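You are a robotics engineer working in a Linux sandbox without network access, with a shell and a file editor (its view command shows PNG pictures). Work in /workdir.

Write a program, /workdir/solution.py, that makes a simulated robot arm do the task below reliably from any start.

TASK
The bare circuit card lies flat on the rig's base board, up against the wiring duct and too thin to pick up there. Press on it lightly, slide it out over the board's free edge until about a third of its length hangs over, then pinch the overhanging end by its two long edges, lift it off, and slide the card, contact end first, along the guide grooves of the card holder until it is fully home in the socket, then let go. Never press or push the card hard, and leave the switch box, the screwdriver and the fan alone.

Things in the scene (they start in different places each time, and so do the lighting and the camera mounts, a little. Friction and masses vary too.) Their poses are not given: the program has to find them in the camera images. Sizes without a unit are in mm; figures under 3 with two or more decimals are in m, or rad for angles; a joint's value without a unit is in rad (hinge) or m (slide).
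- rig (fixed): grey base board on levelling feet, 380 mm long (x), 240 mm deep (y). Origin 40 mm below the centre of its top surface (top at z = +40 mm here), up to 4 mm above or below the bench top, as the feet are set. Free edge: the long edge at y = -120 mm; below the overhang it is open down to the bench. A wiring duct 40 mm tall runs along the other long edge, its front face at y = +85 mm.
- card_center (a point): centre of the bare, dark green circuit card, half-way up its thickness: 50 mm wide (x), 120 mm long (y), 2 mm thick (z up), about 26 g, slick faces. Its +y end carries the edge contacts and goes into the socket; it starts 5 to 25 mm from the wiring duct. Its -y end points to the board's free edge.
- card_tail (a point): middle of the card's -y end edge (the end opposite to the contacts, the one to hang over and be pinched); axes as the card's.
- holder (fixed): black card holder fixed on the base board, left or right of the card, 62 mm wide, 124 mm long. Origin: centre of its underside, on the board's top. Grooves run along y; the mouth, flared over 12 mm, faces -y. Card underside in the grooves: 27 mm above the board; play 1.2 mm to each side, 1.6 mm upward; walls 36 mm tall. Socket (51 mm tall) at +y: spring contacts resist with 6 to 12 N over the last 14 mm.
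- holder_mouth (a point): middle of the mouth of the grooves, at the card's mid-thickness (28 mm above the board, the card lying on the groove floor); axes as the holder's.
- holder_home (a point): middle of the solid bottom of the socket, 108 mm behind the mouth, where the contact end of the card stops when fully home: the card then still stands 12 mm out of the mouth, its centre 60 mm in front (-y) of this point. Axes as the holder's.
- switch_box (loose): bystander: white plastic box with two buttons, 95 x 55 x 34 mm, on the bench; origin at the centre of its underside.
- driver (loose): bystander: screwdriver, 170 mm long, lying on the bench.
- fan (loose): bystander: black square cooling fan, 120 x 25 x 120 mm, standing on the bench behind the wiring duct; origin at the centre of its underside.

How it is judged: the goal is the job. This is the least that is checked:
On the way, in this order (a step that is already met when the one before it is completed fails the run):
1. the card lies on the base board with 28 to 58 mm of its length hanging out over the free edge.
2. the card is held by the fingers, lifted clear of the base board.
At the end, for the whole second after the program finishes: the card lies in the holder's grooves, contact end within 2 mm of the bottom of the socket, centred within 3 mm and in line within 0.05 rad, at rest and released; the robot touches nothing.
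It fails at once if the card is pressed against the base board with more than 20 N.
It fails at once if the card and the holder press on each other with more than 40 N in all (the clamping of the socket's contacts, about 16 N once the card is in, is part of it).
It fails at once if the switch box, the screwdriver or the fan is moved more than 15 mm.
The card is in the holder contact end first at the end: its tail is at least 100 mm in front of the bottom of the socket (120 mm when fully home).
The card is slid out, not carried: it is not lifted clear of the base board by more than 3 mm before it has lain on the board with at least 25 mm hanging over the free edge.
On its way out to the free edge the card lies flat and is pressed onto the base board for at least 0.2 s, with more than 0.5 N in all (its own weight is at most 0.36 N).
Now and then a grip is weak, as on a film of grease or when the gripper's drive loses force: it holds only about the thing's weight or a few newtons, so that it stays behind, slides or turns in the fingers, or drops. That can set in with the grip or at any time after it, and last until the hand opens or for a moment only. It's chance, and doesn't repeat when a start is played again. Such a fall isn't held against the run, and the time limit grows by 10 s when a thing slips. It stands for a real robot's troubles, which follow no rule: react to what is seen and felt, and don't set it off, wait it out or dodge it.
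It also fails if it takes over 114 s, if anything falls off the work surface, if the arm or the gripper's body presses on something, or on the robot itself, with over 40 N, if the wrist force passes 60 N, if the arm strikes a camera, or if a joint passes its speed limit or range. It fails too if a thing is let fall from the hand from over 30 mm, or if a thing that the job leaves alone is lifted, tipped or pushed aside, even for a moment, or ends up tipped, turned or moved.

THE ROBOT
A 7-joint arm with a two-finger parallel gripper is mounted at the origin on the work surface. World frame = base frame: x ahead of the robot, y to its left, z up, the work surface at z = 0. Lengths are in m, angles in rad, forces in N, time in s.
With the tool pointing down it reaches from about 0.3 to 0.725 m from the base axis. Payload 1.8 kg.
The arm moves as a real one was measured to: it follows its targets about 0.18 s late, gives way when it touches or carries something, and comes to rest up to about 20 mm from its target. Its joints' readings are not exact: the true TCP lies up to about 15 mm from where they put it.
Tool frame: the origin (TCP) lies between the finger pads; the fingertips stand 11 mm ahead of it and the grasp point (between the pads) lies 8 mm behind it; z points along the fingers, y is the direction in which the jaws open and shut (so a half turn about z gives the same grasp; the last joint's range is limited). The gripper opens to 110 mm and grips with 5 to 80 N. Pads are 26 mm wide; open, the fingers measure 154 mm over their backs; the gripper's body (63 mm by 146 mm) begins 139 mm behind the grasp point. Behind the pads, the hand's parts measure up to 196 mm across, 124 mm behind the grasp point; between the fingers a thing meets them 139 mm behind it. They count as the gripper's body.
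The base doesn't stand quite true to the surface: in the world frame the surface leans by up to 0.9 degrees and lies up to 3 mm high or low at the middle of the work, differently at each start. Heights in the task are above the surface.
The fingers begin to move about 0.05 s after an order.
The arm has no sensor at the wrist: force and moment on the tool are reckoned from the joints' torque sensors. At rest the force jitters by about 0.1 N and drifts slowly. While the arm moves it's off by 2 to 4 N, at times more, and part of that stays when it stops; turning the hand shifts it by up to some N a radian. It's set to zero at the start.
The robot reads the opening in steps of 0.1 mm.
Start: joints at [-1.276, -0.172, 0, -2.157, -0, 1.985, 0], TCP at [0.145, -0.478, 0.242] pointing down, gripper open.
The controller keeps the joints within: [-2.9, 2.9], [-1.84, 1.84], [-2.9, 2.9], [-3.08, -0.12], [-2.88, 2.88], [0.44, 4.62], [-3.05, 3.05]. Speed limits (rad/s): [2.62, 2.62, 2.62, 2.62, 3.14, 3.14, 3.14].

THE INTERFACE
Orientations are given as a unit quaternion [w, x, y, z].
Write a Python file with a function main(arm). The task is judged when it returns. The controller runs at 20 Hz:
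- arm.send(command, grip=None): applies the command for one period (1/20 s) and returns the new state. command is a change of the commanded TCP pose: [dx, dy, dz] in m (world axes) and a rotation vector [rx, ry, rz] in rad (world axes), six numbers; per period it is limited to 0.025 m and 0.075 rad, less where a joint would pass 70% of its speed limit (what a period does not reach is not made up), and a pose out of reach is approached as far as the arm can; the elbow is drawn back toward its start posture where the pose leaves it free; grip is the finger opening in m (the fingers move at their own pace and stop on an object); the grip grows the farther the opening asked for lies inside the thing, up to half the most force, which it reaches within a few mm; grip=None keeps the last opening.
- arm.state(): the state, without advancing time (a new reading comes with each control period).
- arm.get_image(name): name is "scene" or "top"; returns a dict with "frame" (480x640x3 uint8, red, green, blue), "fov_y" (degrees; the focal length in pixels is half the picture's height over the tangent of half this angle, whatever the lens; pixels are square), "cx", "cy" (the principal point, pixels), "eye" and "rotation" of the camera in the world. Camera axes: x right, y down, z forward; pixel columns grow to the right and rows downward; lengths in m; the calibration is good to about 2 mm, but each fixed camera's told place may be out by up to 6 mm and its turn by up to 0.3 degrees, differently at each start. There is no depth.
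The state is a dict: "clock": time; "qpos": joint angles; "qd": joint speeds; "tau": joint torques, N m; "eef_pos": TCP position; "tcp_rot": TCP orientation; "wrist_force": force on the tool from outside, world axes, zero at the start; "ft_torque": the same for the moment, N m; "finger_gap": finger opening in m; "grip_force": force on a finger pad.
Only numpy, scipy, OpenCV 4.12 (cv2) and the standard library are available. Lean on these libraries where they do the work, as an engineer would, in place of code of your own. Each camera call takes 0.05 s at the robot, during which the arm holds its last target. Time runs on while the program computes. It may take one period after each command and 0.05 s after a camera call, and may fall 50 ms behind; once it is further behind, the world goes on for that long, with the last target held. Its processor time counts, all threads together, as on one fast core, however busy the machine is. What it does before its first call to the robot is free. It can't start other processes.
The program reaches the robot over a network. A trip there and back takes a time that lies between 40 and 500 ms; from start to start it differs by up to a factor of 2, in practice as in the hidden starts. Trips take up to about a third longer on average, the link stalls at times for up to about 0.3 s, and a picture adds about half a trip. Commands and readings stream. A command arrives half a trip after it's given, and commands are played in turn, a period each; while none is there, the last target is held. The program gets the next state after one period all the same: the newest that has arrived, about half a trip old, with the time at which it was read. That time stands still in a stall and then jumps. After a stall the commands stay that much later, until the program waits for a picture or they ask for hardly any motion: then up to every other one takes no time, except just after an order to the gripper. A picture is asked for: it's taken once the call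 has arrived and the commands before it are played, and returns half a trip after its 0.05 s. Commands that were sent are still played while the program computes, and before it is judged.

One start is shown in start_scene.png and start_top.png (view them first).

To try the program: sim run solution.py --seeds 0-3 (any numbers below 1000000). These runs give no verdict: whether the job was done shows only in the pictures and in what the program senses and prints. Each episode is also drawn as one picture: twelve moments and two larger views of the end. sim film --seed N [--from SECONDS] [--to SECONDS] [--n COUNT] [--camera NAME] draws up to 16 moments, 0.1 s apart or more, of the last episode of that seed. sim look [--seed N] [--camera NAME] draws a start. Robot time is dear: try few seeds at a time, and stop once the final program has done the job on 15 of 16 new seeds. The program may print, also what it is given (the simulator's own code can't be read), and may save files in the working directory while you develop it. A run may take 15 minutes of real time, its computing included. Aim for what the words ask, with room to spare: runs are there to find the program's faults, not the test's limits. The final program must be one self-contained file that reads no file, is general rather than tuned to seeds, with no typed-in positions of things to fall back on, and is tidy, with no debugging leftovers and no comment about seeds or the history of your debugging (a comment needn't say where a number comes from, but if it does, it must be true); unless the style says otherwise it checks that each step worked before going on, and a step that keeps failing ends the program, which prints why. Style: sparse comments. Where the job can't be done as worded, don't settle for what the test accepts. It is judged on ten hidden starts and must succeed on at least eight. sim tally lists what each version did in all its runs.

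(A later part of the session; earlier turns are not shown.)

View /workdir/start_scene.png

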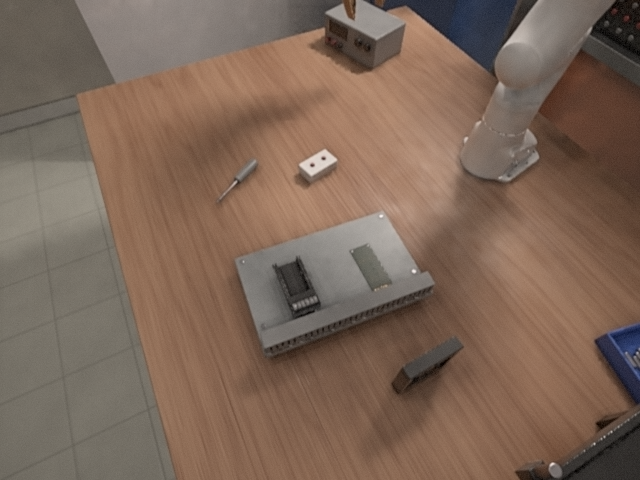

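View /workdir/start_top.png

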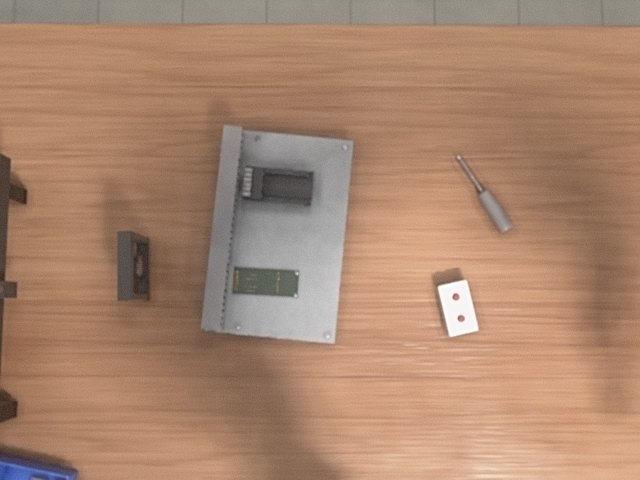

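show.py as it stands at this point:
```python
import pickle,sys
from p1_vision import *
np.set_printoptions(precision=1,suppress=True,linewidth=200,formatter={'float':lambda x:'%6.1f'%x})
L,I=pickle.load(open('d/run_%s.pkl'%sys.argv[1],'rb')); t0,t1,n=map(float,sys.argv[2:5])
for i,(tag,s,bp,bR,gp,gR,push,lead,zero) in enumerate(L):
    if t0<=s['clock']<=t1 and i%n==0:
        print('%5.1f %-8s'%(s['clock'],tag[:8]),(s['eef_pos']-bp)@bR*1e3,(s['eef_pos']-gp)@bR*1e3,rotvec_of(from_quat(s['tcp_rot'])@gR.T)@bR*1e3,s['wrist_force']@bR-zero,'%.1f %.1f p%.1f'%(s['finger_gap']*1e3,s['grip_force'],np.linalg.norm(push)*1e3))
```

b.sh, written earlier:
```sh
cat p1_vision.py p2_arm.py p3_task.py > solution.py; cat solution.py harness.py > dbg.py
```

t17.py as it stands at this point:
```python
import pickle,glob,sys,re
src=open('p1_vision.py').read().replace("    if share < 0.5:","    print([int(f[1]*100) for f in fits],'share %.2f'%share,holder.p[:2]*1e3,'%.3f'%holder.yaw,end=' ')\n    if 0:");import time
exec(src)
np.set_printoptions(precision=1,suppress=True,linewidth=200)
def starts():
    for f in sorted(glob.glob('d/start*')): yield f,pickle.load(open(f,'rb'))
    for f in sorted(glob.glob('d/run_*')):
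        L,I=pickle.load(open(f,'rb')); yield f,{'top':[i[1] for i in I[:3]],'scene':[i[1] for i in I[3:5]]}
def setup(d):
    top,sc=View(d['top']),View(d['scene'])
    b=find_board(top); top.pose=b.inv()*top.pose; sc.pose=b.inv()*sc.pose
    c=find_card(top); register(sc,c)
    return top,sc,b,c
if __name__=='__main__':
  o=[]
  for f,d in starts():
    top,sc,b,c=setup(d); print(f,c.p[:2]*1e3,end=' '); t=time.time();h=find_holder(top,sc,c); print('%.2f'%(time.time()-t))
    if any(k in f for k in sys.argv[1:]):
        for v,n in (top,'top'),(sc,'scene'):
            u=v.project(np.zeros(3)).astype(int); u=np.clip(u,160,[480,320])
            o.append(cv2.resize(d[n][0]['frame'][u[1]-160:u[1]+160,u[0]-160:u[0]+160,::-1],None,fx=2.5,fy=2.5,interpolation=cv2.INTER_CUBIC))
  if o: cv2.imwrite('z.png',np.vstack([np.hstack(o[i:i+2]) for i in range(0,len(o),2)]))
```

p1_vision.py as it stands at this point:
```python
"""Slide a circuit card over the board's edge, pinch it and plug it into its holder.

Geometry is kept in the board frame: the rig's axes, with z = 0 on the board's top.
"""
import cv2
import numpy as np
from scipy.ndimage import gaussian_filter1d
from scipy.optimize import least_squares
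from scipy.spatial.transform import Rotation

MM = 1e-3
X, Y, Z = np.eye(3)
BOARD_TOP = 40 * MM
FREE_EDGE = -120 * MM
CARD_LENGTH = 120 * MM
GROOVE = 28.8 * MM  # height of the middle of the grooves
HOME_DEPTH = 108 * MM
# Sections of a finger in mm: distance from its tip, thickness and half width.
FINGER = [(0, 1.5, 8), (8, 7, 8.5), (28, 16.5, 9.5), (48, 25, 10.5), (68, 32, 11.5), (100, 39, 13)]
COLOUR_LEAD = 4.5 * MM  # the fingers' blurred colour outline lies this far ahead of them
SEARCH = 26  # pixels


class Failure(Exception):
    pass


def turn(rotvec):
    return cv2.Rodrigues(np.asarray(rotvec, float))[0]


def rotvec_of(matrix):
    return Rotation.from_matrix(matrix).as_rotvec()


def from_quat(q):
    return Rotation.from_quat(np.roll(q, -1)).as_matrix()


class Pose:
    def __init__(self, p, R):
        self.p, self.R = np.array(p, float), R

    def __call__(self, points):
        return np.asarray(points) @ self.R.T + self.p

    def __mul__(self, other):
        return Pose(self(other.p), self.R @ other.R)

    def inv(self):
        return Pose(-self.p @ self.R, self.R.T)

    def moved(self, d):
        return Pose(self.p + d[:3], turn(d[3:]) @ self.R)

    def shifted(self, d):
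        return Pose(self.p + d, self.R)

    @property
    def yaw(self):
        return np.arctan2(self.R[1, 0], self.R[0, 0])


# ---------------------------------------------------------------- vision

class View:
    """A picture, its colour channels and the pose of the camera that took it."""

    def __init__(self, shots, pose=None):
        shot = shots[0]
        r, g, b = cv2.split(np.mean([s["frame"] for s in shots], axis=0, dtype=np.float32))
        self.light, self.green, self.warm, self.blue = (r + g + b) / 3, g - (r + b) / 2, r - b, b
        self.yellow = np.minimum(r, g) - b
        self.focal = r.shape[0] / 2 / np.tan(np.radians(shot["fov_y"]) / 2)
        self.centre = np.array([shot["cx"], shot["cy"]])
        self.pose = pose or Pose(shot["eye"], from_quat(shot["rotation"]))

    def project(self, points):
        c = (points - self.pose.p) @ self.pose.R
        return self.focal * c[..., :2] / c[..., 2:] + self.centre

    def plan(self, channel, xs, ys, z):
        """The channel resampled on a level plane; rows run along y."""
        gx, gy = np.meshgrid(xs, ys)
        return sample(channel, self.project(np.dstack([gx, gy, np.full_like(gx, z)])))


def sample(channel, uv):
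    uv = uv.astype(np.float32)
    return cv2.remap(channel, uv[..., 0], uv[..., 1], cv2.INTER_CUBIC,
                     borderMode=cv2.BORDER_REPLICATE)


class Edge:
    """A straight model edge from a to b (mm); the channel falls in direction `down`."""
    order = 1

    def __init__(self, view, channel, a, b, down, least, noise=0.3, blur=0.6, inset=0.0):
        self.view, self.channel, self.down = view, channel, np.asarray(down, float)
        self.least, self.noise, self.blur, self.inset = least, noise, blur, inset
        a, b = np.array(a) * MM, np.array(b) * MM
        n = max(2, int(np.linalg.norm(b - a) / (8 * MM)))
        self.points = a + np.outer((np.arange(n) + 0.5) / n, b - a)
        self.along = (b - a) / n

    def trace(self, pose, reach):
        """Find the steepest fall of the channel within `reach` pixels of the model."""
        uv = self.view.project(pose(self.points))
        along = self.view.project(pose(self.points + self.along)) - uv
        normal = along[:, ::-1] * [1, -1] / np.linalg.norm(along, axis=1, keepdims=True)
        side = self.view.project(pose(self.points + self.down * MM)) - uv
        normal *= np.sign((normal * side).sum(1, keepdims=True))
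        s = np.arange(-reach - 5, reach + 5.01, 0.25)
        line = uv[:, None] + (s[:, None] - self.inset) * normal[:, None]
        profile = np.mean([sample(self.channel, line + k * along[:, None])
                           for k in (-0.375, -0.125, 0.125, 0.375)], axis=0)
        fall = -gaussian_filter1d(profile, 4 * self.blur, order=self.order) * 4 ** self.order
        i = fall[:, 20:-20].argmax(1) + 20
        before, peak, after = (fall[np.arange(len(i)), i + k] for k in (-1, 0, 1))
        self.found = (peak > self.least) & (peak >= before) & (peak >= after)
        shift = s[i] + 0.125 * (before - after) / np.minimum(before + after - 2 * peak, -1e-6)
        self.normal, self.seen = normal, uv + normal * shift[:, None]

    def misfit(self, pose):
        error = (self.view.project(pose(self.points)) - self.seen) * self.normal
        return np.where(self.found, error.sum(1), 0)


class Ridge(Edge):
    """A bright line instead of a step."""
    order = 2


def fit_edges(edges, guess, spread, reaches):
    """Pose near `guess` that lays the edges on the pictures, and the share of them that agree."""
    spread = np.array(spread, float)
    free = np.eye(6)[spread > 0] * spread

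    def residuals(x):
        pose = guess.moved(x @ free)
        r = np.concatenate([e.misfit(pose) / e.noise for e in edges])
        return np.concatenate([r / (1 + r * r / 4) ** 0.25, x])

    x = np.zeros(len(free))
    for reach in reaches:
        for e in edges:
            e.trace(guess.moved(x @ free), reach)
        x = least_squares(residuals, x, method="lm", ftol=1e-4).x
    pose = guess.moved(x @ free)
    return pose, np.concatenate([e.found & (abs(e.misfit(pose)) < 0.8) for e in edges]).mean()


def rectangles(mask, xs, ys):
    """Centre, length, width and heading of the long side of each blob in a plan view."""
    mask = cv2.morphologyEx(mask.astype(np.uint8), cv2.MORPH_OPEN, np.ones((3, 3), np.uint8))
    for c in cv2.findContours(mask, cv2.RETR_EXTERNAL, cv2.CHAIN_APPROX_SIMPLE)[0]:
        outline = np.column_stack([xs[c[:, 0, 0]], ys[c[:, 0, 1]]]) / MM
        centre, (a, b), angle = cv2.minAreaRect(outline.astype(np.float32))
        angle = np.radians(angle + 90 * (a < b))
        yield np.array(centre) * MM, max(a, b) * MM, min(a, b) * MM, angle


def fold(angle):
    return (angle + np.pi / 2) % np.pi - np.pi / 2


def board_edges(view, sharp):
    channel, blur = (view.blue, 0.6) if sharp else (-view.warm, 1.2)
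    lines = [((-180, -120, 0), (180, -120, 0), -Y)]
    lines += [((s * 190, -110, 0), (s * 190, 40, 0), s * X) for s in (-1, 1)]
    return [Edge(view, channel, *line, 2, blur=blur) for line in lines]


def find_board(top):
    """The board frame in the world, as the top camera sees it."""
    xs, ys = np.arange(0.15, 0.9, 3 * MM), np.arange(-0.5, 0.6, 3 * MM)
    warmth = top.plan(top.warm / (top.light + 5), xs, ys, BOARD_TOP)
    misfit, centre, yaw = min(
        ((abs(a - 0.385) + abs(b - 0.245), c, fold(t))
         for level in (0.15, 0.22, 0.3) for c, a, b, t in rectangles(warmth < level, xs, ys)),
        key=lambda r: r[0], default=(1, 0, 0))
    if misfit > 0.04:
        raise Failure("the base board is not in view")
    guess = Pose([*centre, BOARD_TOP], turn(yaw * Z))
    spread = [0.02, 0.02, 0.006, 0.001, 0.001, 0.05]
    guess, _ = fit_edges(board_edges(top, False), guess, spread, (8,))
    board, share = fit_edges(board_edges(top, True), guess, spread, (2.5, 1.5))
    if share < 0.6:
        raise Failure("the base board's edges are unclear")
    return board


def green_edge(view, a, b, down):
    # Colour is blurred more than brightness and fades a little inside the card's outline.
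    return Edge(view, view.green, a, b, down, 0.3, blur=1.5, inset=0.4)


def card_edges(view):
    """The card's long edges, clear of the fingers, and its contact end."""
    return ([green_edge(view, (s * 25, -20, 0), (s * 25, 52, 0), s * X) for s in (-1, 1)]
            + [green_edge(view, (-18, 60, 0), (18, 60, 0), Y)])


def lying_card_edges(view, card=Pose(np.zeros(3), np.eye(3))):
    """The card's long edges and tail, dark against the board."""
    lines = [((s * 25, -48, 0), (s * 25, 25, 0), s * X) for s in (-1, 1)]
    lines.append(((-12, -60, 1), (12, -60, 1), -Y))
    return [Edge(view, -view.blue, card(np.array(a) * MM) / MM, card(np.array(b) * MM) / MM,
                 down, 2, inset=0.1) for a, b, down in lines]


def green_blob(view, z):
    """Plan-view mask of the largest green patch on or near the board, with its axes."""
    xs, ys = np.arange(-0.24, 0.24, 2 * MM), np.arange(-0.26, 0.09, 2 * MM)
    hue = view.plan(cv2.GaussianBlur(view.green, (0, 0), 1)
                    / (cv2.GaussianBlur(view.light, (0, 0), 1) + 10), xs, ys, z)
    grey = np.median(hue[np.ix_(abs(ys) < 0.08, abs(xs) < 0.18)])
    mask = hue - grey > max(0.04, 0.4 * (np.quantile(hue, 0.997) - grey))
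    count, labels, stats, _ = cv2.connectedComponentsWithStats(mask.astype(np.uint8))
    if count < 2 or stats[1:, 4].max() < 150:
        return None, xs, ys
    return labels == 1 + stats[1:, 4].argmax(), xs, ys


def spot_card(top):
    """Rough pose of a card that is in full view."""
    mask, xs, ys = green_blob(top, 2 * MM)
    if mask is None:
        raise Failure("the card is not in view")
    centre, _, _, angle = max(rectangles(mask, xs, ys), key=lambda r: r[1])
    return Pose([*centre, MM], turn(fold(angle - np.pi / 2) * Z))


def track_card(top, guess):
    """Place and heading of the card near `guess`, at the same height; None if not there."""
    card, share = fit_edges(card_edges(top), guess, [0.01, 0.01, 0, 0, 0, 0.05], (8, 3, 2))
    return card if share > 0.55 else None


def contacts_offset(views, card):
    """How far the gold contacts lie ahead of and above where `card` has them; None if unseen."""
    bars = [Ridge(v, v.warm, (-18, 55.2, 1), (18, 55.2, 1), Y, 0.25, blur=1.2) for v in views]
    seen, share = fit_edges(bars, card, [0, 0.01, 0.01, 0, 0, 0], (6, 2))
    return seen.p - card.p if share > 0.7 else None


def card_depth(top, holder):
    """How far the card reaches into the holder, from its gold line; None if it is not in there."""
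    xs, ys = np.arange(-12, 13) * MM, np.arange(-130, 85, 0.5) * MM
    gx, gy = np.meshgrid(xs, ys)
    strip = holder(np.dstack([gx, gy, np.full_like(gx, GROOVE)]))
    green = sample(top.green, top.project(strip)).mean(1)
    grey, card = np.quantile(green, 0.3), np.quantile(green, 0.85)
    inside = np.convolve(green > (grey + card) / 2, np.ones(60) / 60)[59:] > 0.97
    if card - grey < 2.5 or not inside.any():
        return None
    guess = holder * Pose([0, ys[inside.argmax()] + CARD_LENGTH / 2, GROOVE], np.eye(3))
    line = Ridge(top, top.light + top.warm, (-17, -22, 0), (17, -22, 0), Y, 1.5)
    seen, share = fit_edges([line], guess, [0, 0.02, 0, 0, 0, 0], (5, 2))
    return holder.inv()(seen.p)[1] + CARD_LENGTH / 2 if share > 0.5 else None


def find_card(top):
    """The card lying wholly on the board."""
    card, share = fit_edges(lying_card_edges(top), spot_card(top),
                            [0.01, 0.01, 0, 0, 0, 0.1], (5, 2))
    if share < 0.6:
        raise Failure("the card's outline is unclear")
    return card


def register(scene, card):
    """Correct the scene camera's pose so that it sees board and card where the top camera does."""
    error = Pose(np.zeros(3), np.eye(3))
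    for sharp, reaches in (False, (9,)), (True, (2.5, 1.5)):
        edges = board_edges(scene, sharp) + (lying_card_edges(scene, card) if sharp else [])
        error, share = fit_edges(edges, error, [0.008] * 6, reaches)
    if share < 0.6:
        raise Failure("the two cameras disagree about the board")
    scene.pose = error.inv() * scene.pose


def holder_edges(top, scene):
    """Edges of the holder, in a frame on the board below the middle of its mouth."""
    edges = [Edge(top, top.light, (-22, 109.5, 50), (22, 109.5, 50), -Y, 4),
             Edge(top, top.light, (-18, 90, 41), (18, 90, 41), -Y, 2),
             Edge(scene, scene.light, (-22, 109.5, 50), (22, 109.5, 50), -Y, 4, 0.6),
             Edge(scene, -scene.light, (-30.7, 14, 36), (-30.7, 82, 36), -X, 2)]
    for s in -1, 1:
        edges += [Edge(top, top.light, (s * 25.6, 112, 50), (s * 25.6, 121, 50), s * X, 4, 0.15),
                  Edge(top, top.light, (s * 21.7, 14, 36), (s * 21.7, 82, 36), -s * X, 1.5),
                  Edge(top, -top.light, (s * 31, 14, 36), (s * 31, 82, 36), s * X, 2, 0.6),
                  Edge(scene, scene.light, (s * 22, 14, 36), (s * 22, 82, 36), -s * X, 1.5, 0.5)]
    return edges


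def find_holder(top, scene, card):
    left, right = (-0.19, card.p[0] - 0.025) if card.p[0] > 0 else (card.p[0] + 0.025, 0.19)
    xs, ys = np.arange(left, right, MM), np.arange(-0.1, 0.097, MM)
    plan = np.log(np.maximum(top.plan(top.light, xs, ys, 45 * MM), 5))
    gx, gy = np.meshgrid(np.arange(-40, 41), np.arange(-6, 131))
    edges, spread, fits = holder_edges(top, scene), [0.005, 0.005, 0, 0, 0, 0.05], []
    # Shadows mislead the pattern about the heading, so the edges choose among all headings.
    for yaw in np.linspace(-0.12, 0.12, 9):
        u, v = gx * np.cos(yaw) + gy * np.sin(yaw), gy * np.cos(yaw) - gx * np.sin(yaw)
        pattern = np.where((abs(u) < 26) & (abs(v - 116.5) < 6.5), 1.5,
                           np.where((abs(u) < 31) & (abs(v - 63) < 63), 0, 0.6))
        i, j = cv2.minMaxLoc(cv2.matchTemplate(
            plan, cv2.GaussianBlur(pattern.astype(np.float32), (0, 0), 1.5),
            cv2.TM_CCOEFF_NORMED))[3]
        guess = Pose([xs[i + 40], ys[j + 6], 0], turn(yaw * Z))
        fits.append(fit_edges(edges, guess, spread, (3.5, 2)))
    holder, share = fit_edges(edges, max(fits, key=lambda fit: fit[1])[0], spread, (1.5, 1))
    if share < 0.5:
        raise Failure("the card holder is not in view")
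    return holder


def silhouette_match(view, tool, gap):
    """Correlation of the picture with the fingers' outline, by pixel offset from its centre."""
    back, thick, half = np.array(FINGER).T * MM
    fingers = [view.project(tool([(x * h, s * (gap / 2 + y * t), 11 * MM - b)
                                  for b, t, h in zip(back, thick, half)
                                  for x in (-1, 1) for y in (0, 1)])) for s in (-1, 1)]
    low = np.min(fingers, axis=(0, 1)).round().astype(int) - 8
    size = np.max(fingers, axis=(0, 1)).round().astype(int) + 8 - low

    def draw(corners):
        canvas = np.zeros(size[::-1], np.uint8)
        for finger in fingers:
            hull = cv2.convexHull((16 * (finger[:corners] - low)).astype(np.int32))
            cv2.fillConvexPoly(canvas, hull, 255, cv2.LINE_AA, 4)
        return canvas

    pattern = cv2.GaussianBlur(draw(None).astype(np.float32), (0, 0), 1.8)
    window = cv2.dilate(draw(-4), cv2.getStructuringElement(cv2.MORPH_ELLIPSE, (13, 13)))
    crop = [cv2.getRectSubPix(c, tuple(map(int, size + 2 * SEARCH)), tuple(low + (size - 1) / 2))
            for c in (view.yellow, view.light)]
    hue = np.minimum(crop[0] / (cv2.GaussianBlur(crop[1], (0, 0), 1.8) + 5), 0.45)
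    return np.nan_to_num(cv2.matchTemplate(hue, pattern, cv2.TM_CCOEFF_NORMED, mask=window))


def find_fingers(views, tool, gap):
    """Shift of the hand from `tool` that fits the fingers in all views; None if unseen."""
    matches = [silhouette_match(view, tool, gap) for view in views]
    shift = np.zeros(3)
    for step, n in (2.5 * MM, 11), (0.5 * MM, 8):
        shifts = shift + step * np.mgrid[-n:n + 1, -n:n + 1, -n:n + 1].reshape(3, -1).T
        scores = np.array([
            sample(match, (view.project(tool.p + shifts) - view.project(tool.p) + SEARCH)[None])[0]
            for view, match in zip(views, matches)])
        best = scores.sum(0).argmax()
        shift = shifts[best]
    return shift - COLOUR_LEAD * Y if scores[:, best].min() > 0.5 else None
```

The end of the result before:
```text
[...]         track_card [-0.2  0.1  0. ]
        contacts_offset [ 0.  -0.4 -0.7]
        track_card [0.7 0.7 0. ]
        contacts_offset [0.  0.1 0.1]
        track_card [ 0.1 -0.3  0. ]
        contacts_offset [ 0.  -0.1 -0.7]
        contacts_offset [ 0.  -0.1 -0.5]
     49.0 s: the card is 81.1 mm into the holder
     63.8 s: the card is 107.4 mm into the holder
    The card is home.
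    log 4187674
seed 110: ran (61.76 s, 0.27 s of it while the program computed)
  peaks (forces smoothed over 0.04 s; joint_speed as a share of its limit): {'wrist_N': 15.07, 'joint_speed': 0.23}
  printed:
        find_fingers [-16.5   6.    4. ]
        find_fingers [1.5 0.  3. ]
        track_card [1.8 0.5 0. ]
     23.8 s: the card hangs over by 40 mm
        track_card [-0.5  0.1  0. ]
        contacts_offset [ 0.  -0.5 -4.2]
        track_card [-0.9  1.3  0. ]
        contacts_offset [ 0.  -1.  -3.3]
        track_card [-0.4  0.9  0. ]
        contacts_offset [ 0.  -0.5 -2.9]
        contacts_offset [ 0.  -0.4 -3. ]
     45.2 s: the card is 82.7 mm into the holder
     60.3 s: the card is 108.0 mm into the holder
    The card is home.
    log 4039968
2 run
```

```bash
cd /workdir; python3 show.py 4187674 58 65 3;echo; python3 show.py 4039968 54.5 61 3
```

```text
 58.1 push_hom [ -89.0  -76.9   28.2] [  -0.6   -3.0    0.4] [ -24.5    2.1   -1.5] [   1.4  -14.4   -1.0] 20.0 7.3 p35.5
 58.2 push_hom [ -89.0  -76.8   28.2] [  -0.6   -3.0    0.4] [ -25.2    2.4   -1.7] [   1.4  -14.6   -1.0] 20.0 7.4 p36.0
 58.4 push_hom [ -89.0  -76.8   28.1] [  -0.6   -3.0    0.3] [ -26.1    2.7   -1.7] [   1.2  -14.7   -1.1] 20.0 7.5 p36.6
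 58.5 push_hom [ -89.0  -76.8   28.1] [  -0.6   -3.0    0.3] [ -26.7    3.0   -1.8] [   1.3  -14.9   -1.2] 20.0 7.6 p37.0
 58.7 push_hom [ -89.0  -76.7   28.0] [  -0.6   -3.0    0.2] [ -27.3    3.2   -1.9] [   1.2  -15.1   -1.3] 20.0 7.7 p35.0
 58.8 push_hom [ -89.0  -76.7   28.0] [  -0.6   -3.0    0.2] [ -27.9    3.4   -2.0] [   1.3  -15.1   -1.3] 20.0 7.8 p28.4
 59.0 push_hom [ -89.0  -77.0   28.0] [  -0.5   -3.2    0.2] [ -28.1    3.5   -2.5] [   1.1  -13.2   -1.0] 20.0 6.7 p21.9
 59.1 push_hom [ -88.9  -77.3   28.0] [  -0.5   -3.6    0.2] [ -28.2    3.4   -3.1] [   0.9  -10.4   -1.0] 20.0 5.3 p15.3
 59.2 push_hom [ -88.8  -77.6   28.0] [  -0.4   -3.9    0.2] [ -28.3    3.4   -3.7] [   0.8   -7.6   -1.0] 20.0 4.0 p8.7
 59.4 push_hom [ -88.8  -78.0   28.0] [  -0.3   -4.2    0.2] [ -28.4    3.4   -4.3] [   0.6   -4.8   -0.9] 20.0 2.6 p2.2
 59.6 push_hom [ -88.7  -78.3   28.0] [  -0.3   -4.5    0.2] [ -26.9    3.7   -7.6] [   0.5   -2.7   -0.8] 20.0 1.5 p0.0
 59.7 push_hom [ -88.6  -78.8   28.0] [  -0.2   -5.1    0.2] [ -23.7    4.4  -14.4] [   1.2   -0.6   -0.6] 24.8 0.5 p0.0
 59.9 push_hom [ -88.8  -78.2   28.0] [  -0.3   -4.5    0.2] [ -19.8    5.2  -18.7] [   0.5    0.3   -0.8] 70.0 0.0 p0.0
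 60.0 push_hom [ -88.8  -77.8   28.0] [  -0.4   -4.0    0.2] [ -18.9    5.4  -19.3] [   0.2    0.2   -0.7] 75.6 0.0 p0.0
 60.2 push_hom [ -88.9  -77.7   28.0] [  -0.4   -3.9    0.2] [ -18.8    5.4  -19.5] [   0.3    0.1   -0.7] 75.9 0.0 p0.0
 60.3 push_hom [ -88.9  -77.7   28.0] [  -0.5   -0.1    0.2] [ -18.7    5.4  -19.5] [   0.3    0.2   -0.7] 76.0 0.0 p0.0
 60.5 push_hom [ -88.9  -77.4   28.0] [  -0.6    8.9    0.2] [ -17.4    5.7  -18.4] [   0.0   -0.0   -0.5] 76.0 0.0 p0.0
 60.6 push_hom [ -88.7  -75.9   28.0] [  -0.5   18.1    0.2] [  -5.6    6.4   -6.0] [  -0.1   -0.3   -0.1] 76.0 0.0 p0.0
 60.8 push_hom [ -89.0  -80.7   26.7] [  -0.7   15.1   -1.1] [  -2.4    7.0    0.5] [  -0.6    0.2    0.2] 76.0 0.0 p0.0
 60.9 push_hom [ -89.1  -89.5   25.8] [  -0.8    6.2   -2.0] [  -2.7    7.9    1.4] [  -0.2    0.0    0.1] 76.0 0.0 p0.0
 61.0 push_hom [ -88.9  -95.3   25.9] [  -0.6    0.5   -1.9] [  -3.0    7.4    0.4] [  -0.0   -0.5    0.5] 76.0 0.0 p0.0
 61.2 push_hom [ -88.8  -95.8   26.3] [  -0.6    0.2   -1.5] [  -9.0    6.1    0.3] [  -0.1   -0.2    0.3] 76.0 0.0 p0.0
 61.4 push_hom [ -88.9  -95.8   26.5] [  -0.7    1.7   -1.3] [ -40.9    4.5    0.4] [  -0.1   -0.0    0.3] 76.0 0.0 p0.0
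 61.5 push_hom [ -89.3  -95.0   26.6] [  -1.1    5.1   -1.2] [ -93.3    3.2   -1.1] [  -0.2    0.4    0.4] 76.0 0.0 p0.0
 61.7 push_hom [ -89.8  -93.7   26.6] [  -1.6    9.9   -1.2] [-150.9    3.0    1.7] [   1.3    0.4    0.7] 76.0 0.0 p0.0
 61.8 push_hom [ -90.2  -93.4   26.6] [  -2.1   14.4   -1.2] [-211.1    3.5    2.5] [   0.6    1.1    0.7] 76.0 0.0 p0.0
 62.0 push_hom [ -90.1  -94.1   26.8] [  -2.0   17.9   -1.0] [-247.9    3.3    3.5] [   0.9    0.8    1.2] 76.0 0.0 p0.0
 62.1 push_hom [ -87.6 -100.2   27.5] [   0.5   15.9   -0.3] [-258.9   -7.7   -0.5] [   1.7    0.9    0.4] 76.0 0.0 p0.0
 62.3 push_hom [ -88.0 -107.4   29.3] [  -0.0   12.2    1.5] [-251.5  -15.4   -4.4] [   1.7   -0.3   -0.2] 76.0 0.0 p0.0
 62.4 push_hom [ -95.4 -113.8   31.1] [  -7.4    8.4    3.3] [-221.1   -8.8   -4.2] [   0.2    0.0   -0.3] 76.0 0.0 p0.0
 62.6 push_hom [-100.9 -117.6   31.6] [ -13.0    6.1    3.8] [-167.0    5.9   -1.4] [   1.0   -0.8    0.2] 76.0 0.0 p0.0
 62.7 measure_ [ -96.8 -120.3   30.0] [  -8.9    3.7    2.2] [ -98.5   10.2    0.3] [   1.5   -0.5    1.5] 76.0 0.0 p0.0
 62.9 measure_ [ -93.6 -123.5   26.7] [  -5.6    0.5   -1.1] [ -42.6   11.5    1.5] [   1.6   -0.9    1.1] 76.0 0.0 p0.0
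 63.0 measure_ [ -92.1 -126.3   24.7] [  -4.2   -2.3   -3.1] [ -12.2   11.3    1.7] [   1.6   -0.4    1.3] 76.0 0.0 p0.0
 63.2 measure_ [ -90.1 -127.8   24.4] [  -2.1   -3.8   -3.4] [   0.7    8.1    1.3] [   0.8   -0.5    1.8] 76.0 0.0 p0.0

 54.5 push_hom [  70.7  -75.0   28.1] [   0.1   -3.0    0.3] [ -45.8    4.6    3.2] [   0.1  -14.0    1.5] 20.0 7.0 p41.4
 54.7 push_hom [  70.8  -75.0   28.2] [   0.1   -3.0    0.4] [ -47.0    4.7    3.1] [   0.1  -14.2    1.6] 20.0 7.1 p42.1
 54.8 push_hom [  70.8  -74.9   28.2] [   0.1   -3.0    0.4] [ -48.1    4.9    3.1] [   0.1  -14.4    1.6] 20.0 7.2 p42.7
 55.0 push_hom [  70.8  -74.9   28.2] [   0.1   -3.0    0.4] [ -49.1    5.1    3.0] [  -0.0  -14.8    1.5] 20.0 7.3 p43.3
 55.1 push_hom [  70.8  -74.9   28.2] [   0.1   -3.0    0.4] [ -50.0    5.3    3.0] [   0.1  -15.1    1.5] 20.0 7.4 p43.6
 55.3 push_hom [  70.8  -74.9   28.2] [   0.1   -3.0    0.4] [ -50.8    5.4    2.9] [   0.1  -15.2    1.5] 20.0 7.5 p37.0
 55.4 push_hom [  70.8  -75.0   28.2] [   0.1   -3.1    0.4] [ -51.3    5.5    2.7] [   0.1  -14.2    1.6] 20.0 6.9 p30.5
 55.6 push_hom [  70.8  -75.3   28.2] [   0.2   -3.5    0.4] [ -51.5    5.4    2.3] [  -0.1  -12.0    1.6] 20.0 5.9 p24.0
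 55.7 push_hom [  70.9  -75.7   28.2] [   0.2   -3.8    0.4] [ -51.7    5.4    1.9] [  -0.3   -9.7    1.7] 20.0 4.8 p17.4
 55.9 push_hom [  70.9  -76.0   28.2] [   0.2   -4.2    0.4] [ -52.0    5.4    1.4] [  -0.5   -7.4    1.6] 20.0 3.7 p10.9
 56.0 push_hom [  70.9  -76.4   28.2] [   0.2   -4.5    0.4] [ -50.5    5.6   -0.8] [  -0.7   -5.0    1.5] 20.0 2.7 p4.4
 56.2 push_hom [  70.8  -76.8   28.1] [   0.2   -4.9    0.3] [ -45.3    6.4   -7.6] [  -0.2   -3.1    0.9] 20.0 1.6 p0.0
 56.3 push_hom [  70.8  -77.3   27.9] [   0.1   -5.4    0.1] [ -39.4    7.3  -15.1] [   0.7   -0.8    0.3] 20.0 0.6 p0.0
 56.5 push_hom [  70.8  -77.4   27.9] [   0.1   -5.5    0.1] [ -33.5    8.0  -19.2] [   1.7    0.1    0.7] 61.6 0.0 p0.0
 56.6 push_hom [  70.7  -76.8   27.9] [   0.1   -5.0    0.1] [ -31.6    8.2  -20.3] [   1.6    0.4   -0.0] 75.5 0.0 p0.0
 56.8 push_hom [  70.7  -76.8   27.9] [   0.1   -4.9    0.1] [ -31.5    8.1  -20.4] [   1.4    0.3   -0.1] 75.9 0.0 p0.0
 56.9 push_hom [  70.7  -76.8   27.9] [   0.1   -3.2    0.1] [ -31.5    8.2  -20.3] [   1.4    0.1   -0.0] 76.0 0.0 p0.0
 57.1 push_hom [  70.7  -76.8   27.8] [   0.2    4.6    0.0] [ -31.3    8.2  -20.1] [   1.3   -0.1    0.0] 76.0 0.0 p0.0
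 57.2 push_hom [  71.9  -74.5   27.8] [   1.5   15.6    0.0] [ -17.9    5.3   -8.8] [   1.6    0.7    0.4] 76.0 0.0 p0.0
 57.4 push_hom [  71.2  -79.6   26.4] [   0.9   14.3   -1.4] [  -8.9    3.8   -1.3] [   0.7    0.7    0.3] 76.0 0.0 p0.0
 57.5 push_hom [  69.7  -89.8   25.7] [  -0.5    4.1   -2.1] [  -7.4    4.9   -0.5] [   1.1    0.7    0.5] 76.0 0.0 p0.0
 57.7 push_hom [  69.3  -96.5   26.1] [  -1.0   -2.6   -1.7] [  -7.4    4.7   -1.4] [   1.3    0.1    0.9] 76.0 0.0 p0.0
 57.8 push_hom [  69.1  -96.9   26.6] [  -1.2   -3.0   -1.2] [  -8.6    4.1   -1.2] [   1.0    0.4    0.7] 76.0 0.0 p0.0
 58.0 push_hom [  69.0  -95.3   26.8] [  -1.2   -0.3   -1.0] [ -30.4    4.4    0.4] [   0.8    0.3    0.6] 76.0 0.0 p0.0
 58.1 push_hom [  69.0  -94.5   26.8] [  -1.2    2.6   -1.0] [ -76.3    5.5   -1.8] [   0.7    0.2    0.9] 76.0 0.0 p0.0
 58.3 push_hom [  69.0  -92.5   26.9] [  -1.1    7.7   -0.9] [-125.7    7.4   -0.4] [   0.5    0.4    0.9] 76.0 0.0 p0.0
 58.4 push_hom [  69.0  -93.1   26.6] [  -1.1   10.9   -1.2] [-163.3    9.3    1.2] [   0.5    1.0    1.0] 76.0 0.0 p0.0
 58.6 push_hom [  69.0  -97.8   26.7] [  -1.0   10.2   -1.1] [-188.5    8.4    1.0] [   0.6    0.4    1.4] 76.0 0.0 p0.0
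 58.7 push_hom [  70.2 -104.9   28.1] [   0.2    7.0    0.3] [-202.9   -0.7   -3.7] [   1.3    0.1    0.3] 76.0 0.0 p0.0
 58.9 push_hom [  67.7 -112.0   29.3] [  -2.2    3.5    1.5] [-202.9   -1.5   -8.5] [   0.4   -0.7    0.3] 76.0 0.0 p0.0
 59.0 push_hom [  60.7 -117.0   27.6] [  -9.1    1.3   -0.2] [-183.5   15.9   -7.4] [  -0.2   -0.0   -0.4] 76.0 0.0 p0.0
 59.1 push_hom [  60.3 -120.5   26.6] [  -9.5   -0.3   -1.2] [-149.3   22.8   -6.8] [   0.1   -0.1   -0.3] 76.0 0.0 p0.0
 59.3 push_hom [  61.8 -124.2   25.1] [  -8.0   -3.5   -2.7] [ -94.9   23.4   -8.3] [  -0.3   -1.0   -1.8] 76.0 0.0 p0.0
 59.5 measure_ [  63.6 -126.7   23.5] [  -6.2   -6.0   -4.3] [ -51.0   21.6  -10.7] [   0.6   -0.1   -1.6] 76.0 0.0 p0.0
 59.6 measure_ [  66.0 -127.7   22.4] [  -3.8   -6.9   -5.4] [ -31.8   18.5  -11.6] [   0.4    0.2   -1.9] 76.0 0.0 p0.0
 59.8 measure_ [  67.8 -126.1   22.7] [  -2.0   -5.4   -5.1] [ -27.8   15.6  -10.4] [   0.3    0.6   -1.8] 76.0 0.0 p0.0
```

```bash
cd /workdir; md5sum solution.py; sim run solution.py --seeds 400-405 2>&1 | grep -v -e drawn -e printed
```

```text
2088d0136aaa1f43b090062a63ed4dec  solution.py
seed 400: ran (60.33 s, 0.14 s of it while the program computed)
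  peaks (forces smoothed over 0.04 s; joint_speed as a share of its limit): {'wrist_N': 13.62, 'joint_speed': 0.22}
     25.4 s: the card hangs over by 37 mm
     44.2 s: the card is 82.0 mm into the holder
     59.0 s: the card is 107.8 mm into the holder
    The card is home.
seed 401: ran (65.99 s, 0.17 s of it while the program computed)
  peaks (forces smoothed over 0.04 s; joint_speed as a share of its limit): {'wrist_N': 14.56, 'joint_speed': 0.24}
     26.5 s: the card hangs over by 42 mm
     49.5 s: the card is 83.4 mm into the holder
     64.6 s: the card is 109.2 mm into the holder
    The card is home.
seed 402: ran (61.53 s, 0.15 s of it while the program computed)
  peaks (forces smoothed over 0.04 s; joint_speed as a share of its limit): {'wrist_N': 15.16, 'joint_speed': 0.33}
     26.8 s: the card hangs over by 41 mm
     46.5 s: the card is 84.2 mm into the holder
     60.1 s: the card is 107.1 mm into the holder
    The card is home.
seed 403: ran (65.36 s, 0.15 s of it while the program computed)
  peaks (forces smoothed over 0.04 s; joint_speed as a share of its limit): {'wrist_N': 14.55, 'joint_speed': 0.23}
     26.4 s: the card hangs over by 40 mm
     48.9 s: the card is 82.7 mm into the holder
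     64.0 s: the card is 107.9 mm into the holder
    The card is home.
seed 404: ran (60.59 s, 0.12 s of it while the program computed)
  peaks (forces smoothed over 0.04 s; joint_speed as a share of its limit): {'wrist_N': 14.62, 'joint_speed': 0.23}
     24.8 s: the card hangs over by 39 mm
     45.1 s: the card is 81.6 mm into the holder
     59.2 s: the card is 107.8 mm into the holder
    The card is home.
seed 405: ran (61.59 s, 0.17 s of it while the program computed)
  peaks (forces smoothed over 0.04 s; joint_speed as a share of its limit): {'wrist_N': 14.11, 'joint_speed': 0.25}
     24.6 s: the card hangs over by 43 mm
     46.0 s: the card is 86.3 mm into the holder
     60.2 s: the card is 108.0 mm into the holder
    The card is home.
6 run
```

```bash
cd /workdir; sim run solution.py --seeds 406-410 2>&1 | grep -v -e drawn -e printed
```

```text
seed 406: ran (80.33 s, 0.17 s of it while the program computed)
  peaks (forces smoothed over 0.04 s; joint_speed as a share of its limit): {'wrist_N': 18.12, 'joint_speed': 0.23}
     25.6 s: the card hangs over by 40 mm
     45.3 s: the card is 65.2 mm into the holder
     61.2 s: the card is 59.8 mm into the holder
     79.0 s: the card is 59.4 mm into the holder
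    Stopped: the card does not go fully home
seed 407: ran (67.18 s, 0.12 s of it while the program computed)
  peaks (forces smoothed over 0.04 s; joint_speed as a share of its limit): {'wrist_N': 14.19, 'joint_speed': 0.22}
     27.3 s: the card hangs over by 38 mm
     51.1 s: the card is 80.4 mm into the holder
     65.8 s: the card is 107.3 mm into the holder
    The card is home.
seed 408: ran (65.16 s, 0.33 s of it while the program computed)
  peaks (forces smoothed over 0.04 s; joint_speed as a share of its limit): {'wrist_N': 13.87, 'joint_speed': 0.32}
     26.0 s: the card hangs over by 37 mm
     50.1 s: the card is 79.1 mm into the holder
     63.8 s: the card is 107.5 mm into the holder
    The card is home.
seed 409: ran (66.99 s, 0.17 s of it while the program computed)
  peaks (forces smoothed over 0.04 s; joint_speed as a share of its limit): {'wrist_N': 15.81, 'joint_speed': 0.26}
     27.0 s: the card hangs over by 42 mm
     52.0 s: the card is 85.1 mm into the holder
     65.6 s: the card is 107.9 mm into the holder
    The card is home.
seed 410: ran (65.66 s, 0.17 s of it while the program computed)
  peaks (forces smoothed over 0.04 s; joint_speed as a share of its limit): {'wrist_N': 15.08, 'joint_speed': 0.22}
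     29.4 s: the card hangs over by 40 mm
     49.8 s: the card is 83.5 mm into the holder
     64.2 s: the card is 108.1 mm into the holder
    The card is home.
5 run
```

```bash
cd /workdir; f=$(ls -t pics/film_*_406.png | head -1); cp $f f406.png; sim film --seed 406 --from 30 --to 46 --n 16 --camera top;  sim film --seed 406 --from 30 --to 60 --n 16 --camera scene; python3 - <<'E'
import cv2,numpy as np
a=cv2.imread('f406.png')
r=lambda im,k:cv2.resize(im,None,fx=k,fy=k,interpolation=cv2.INTER_CUBIC)
cv2.imwrite('z.png',np.hstack([r(a[780:1020,220:460],4),r(a[780:1020,780:1020],4)]))
E
```

View /workdir/z.png

```text
picture: /workdir/pics/part_3_406.png
picture: /workdir/pics/part_4_406.png
```

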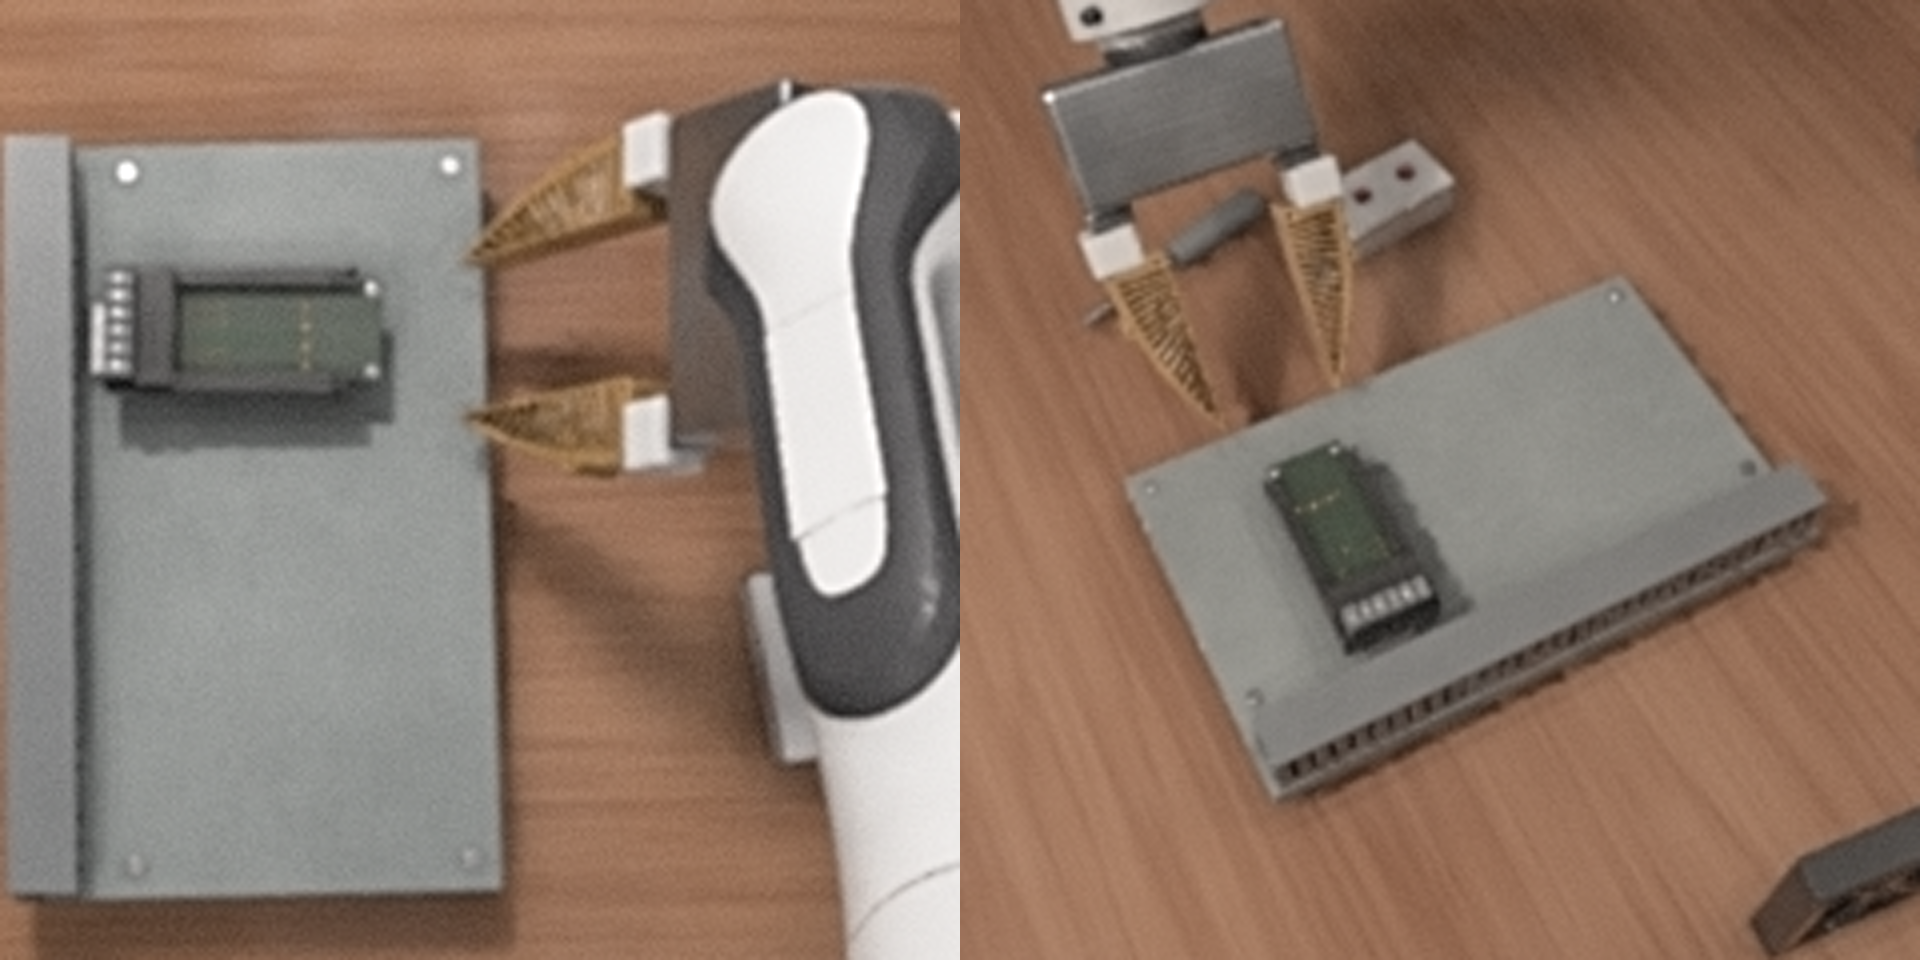

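```bash
cd /workdir; cp p1_vision.py p1_old.py; python3 - <<'E'
s=open('p1_vision.py').read()
a=s.index("def green_blob"); b=s.index("    count, labels, stats")
s=s[:a]+'''def greenness(view):
    """How much greener than the board each pixel is, for its brightness."""
    green, light = (cv2.GaussianBlur(c, (0, 0), 1) for c in (view.green, view.light))
    hue = green / (light + 10)
    board = view.plan(hue, np.linspace(-0.18, 0.18, 60), np.linspace(-0.08, 0.08, 30), 0.0)
    return hue - np.median(board)


def green_blob(view, z):
    """Plan-view mask of the largest green patch on or near the board, with its axes."""
    xs, ys = np.arange(-0.24, 0.24, 2 * MM), np.arange(-0.26, 0.09, 2 * MM)
    green = view.plan(greenness(view), xs, ys, z)
    mask = green > max(0.04, 0.4 * np.quantile(green, 0.997))
'''+s[b:]
a=s.index("    green = sample(top.green, top.project(strip))"); b=s.index("        return None\n    guess = holder")
s=s[:a]+'''    green = sample(greenness(top), top.project(strip)).mean(1)
    card = np.quantile(green, 0.85)
    inside = np.convolve(green > 0.4 * card, np.ones(60) / 60)[59:] > 0.97
    if card < 0.03 or not inside.any():
'''+s[b:]
open('p1_vision.py','w').write(s)
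E
sh b.sh; sim run dbg.py --seeds 406 | grep -v drawn
cat > t20.py <<'E'
import pickle,glob
import p1_vision as N, p1_old as O, numpy as np
from p1_vision import *
for f in sorted(glob.glob('d/run_*')):
    L,I=pickle.load(open(f,'rb'))
    top,sc=View([i[1] for i in I[:3]]),View([i[1] for i in I[3:5]])
    b=find_board(top); top.pose=b.inv()*top.pose; sc.pose=b.inv()*sc.pose
    c=find_card(top); register(sc,c); h=find_holder(top,sc,c); o=[]
    for k in range(20 if 0 else 6,len(I)-1):
        if I[k][0]==I[k+1][0]=='top' and I[k+1][2]['clock']-I[k][2]['clock']<1 and I[k][2]['clock']>35:
            v=View([I[k][1],I[k+1][1]],top.pose); n,d=N.card_depth(v,h),O.card_depth(v,h)
            xs, ys = np.arange(-12, 13) * MM, np.arange(-130, 85, 0.5) * MM; gx, gy = np.meshgrid(xs, ys)
            g=sample(greenness(v),v.project(h(np.dstack([gx, gy, np.full_like(gx, GROOVE)])))).mean(1); cq=np.quantile(g,.85)
            ins=np.convolve(g>.4*cq,np.ones(60)/60)[59:]>.97
            o.append('new %.1f old %.1f guess %.1f card %.3f bg %.3f'%((n or 0)*1e3,(d or 0)*1e3,ys[ins.argmax()]*1e3+120,cq,g[ys<(n or 0)-.13].max(initial=-1)))
    print(f,' | '.join(o))
E
python3 t20.py; python3 t17.py | awk '{print $1,$2,$3,$4}' | wc -l
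```

```text
seed 406: ran (61.58 s, 0.32 s of it while the program computed)
  peaks (forces smoothed over 0.04 s; joint_speed as a share of its limit): {'wrist_N': 13.94, 'joint_speed': 0.23}
  printed:
        find_fingers [-7.   4.5 -3.5]
        find_fingers [4.  1.5 4. ]
        track_card [2.2 1.3 0. ]
     25.6 s: the card hangs over by 40 mm
        track_card [-1.2  0.3  0. ]
        contacts_offset [ 0.   1.  -0.2]
        track_card [1.1 2.6 0. ]
        contacts_offset [ 0.  -1.7  0.6]
        contacts_offset [ 0.  -0.   0.9]
     45.5 s: the card is 82.6 mm into the holder
     60.1 s: the card is 107.9 mm into the holder
    The card is home.
    log 4328910
1 run
d/run_3948510.pkl new 78.6 old 78.7 guess 78.0 card 0.117 bg 0.001 | new 107.8 old 107.8 guess 107.0 card 0.115 bg 0.000
d/run_4039968.pkl new 82.7 old 82.7 guess 82.5 card 0.101 bg 0.002 | new 108.0 old 108.0 guess 108.0 card 0.099 bg 0.001
d/run_4063219.pkl new 83.9 old 83.9 guess 84.0 card 0.068 bg 0.002 | new 107.8 old 107.8 guess 108.0 card 0.069 bg 0.001
d/run_4127276.pkl new 83.3 old 83.3 guess 82.5 card 0.106 bg 0.002 | new 83.3 old 83.3 guess 82.5 card 0.106 bg 0.001 | new 108.0 old 108.0 guess 106.5 card 0.110 bg 0.004 | new 108.0 old 108.0 guess 106.0 card 0.110 bg 0.004
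d/run_4141375.pkl new 83.9 old 83.9 guess 84.5 card 0.091 bg 0.001 | new 108.1 old 108.1 guess 107.5 card 0.085 bg 0.003
d/run_4147281.pkl new 83.8 old 83.8 guess 81.0 card 0.110 bg 0.006 | new 83.7 old 83.7 guess 81.0 card 0.109 bg 0.006 | new 107.7 old 107.7 guess 105.0 card 0.107 bg 0.003 | new 107.6 old 107.6 guess 105.0 card 0.107 bg 0.005 | new 107.9 old 107.9 guess 105.5 card 0.108 bg 0.003 | new 107.8 old 107.8 guess 105.5 card 0.108 bg 0.003 | new 108.0 old 108.0 guess 105.0 card 0.107 bg 0.003 | new 108.0 old 108.0 guess 105.0 card 0.106 bg 0.003
d/run_4168295.pkl new 82.4 old 82.4 guess 80.0 card 0.119 bg 0.005 | new 107.8 old 107.8 guess 105.5 card 0.116 bg 0.015
d/run_4184310.pkl new 82.9 old 82.9 guess 83.0 card 0.092 bg 0.001 | new 107.3 old 107.3 guess 107.5 card 0.092 bg 0.001
d/run_4187674.pkl new 81.1 old 81.1 guess 80.5 card 0.092 bg -0.000 | new 107.4 old 107.4 guess 106.5 card 0.092 bg 0.001
d/run_4276615.pkl new 80.9 old 80.9 guess 80.0 card 0.111 bg 0.003 | new 107.7 old 107.7 guess 107.5 card 0.110 bg 0.003
d/run_4292939.pkl new 81.8 old 81.8 guess 79.5 card 0.109 bg 0.003 | new 107.1 old 107.1 guess 105.0 card 0.110 bg 0.008
d/run_4328910.pkl new 82.6 old 0.0 guess 79.5 card 0.049 bg 0.001 | new 107.9 old 59.7 guess 106.5 card 0.056 bg 0.001
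d/run_4448582.pkl new 81.0 old 81.0 guess 80.5 card 0.089 bg 0.004 | new 108.1 old 108.1 guess 108.0 card 0.089 bg 0.000
d/run_4515565.pkl new 79.9 old 79.9 guess 77.0 card 0.068 bg 0.001 | new 107.6 old 107.6 guess 105.0 card 0.066 bg 0.004
d/run_4559425.pkl new 82.3 old 82.3 guess 81.0 card 0.093 bg 0.001 | new 107.5 old 107.5 guess 106.0 card 0.095 bg 0.001
d/run_4566885.pkl new 82.2 old 82.2 guess 81.5 card 0.075 bg 0.002 | new 107.7 old 107.7 guess 108.0 card 0.077 bg 0.001
48
```

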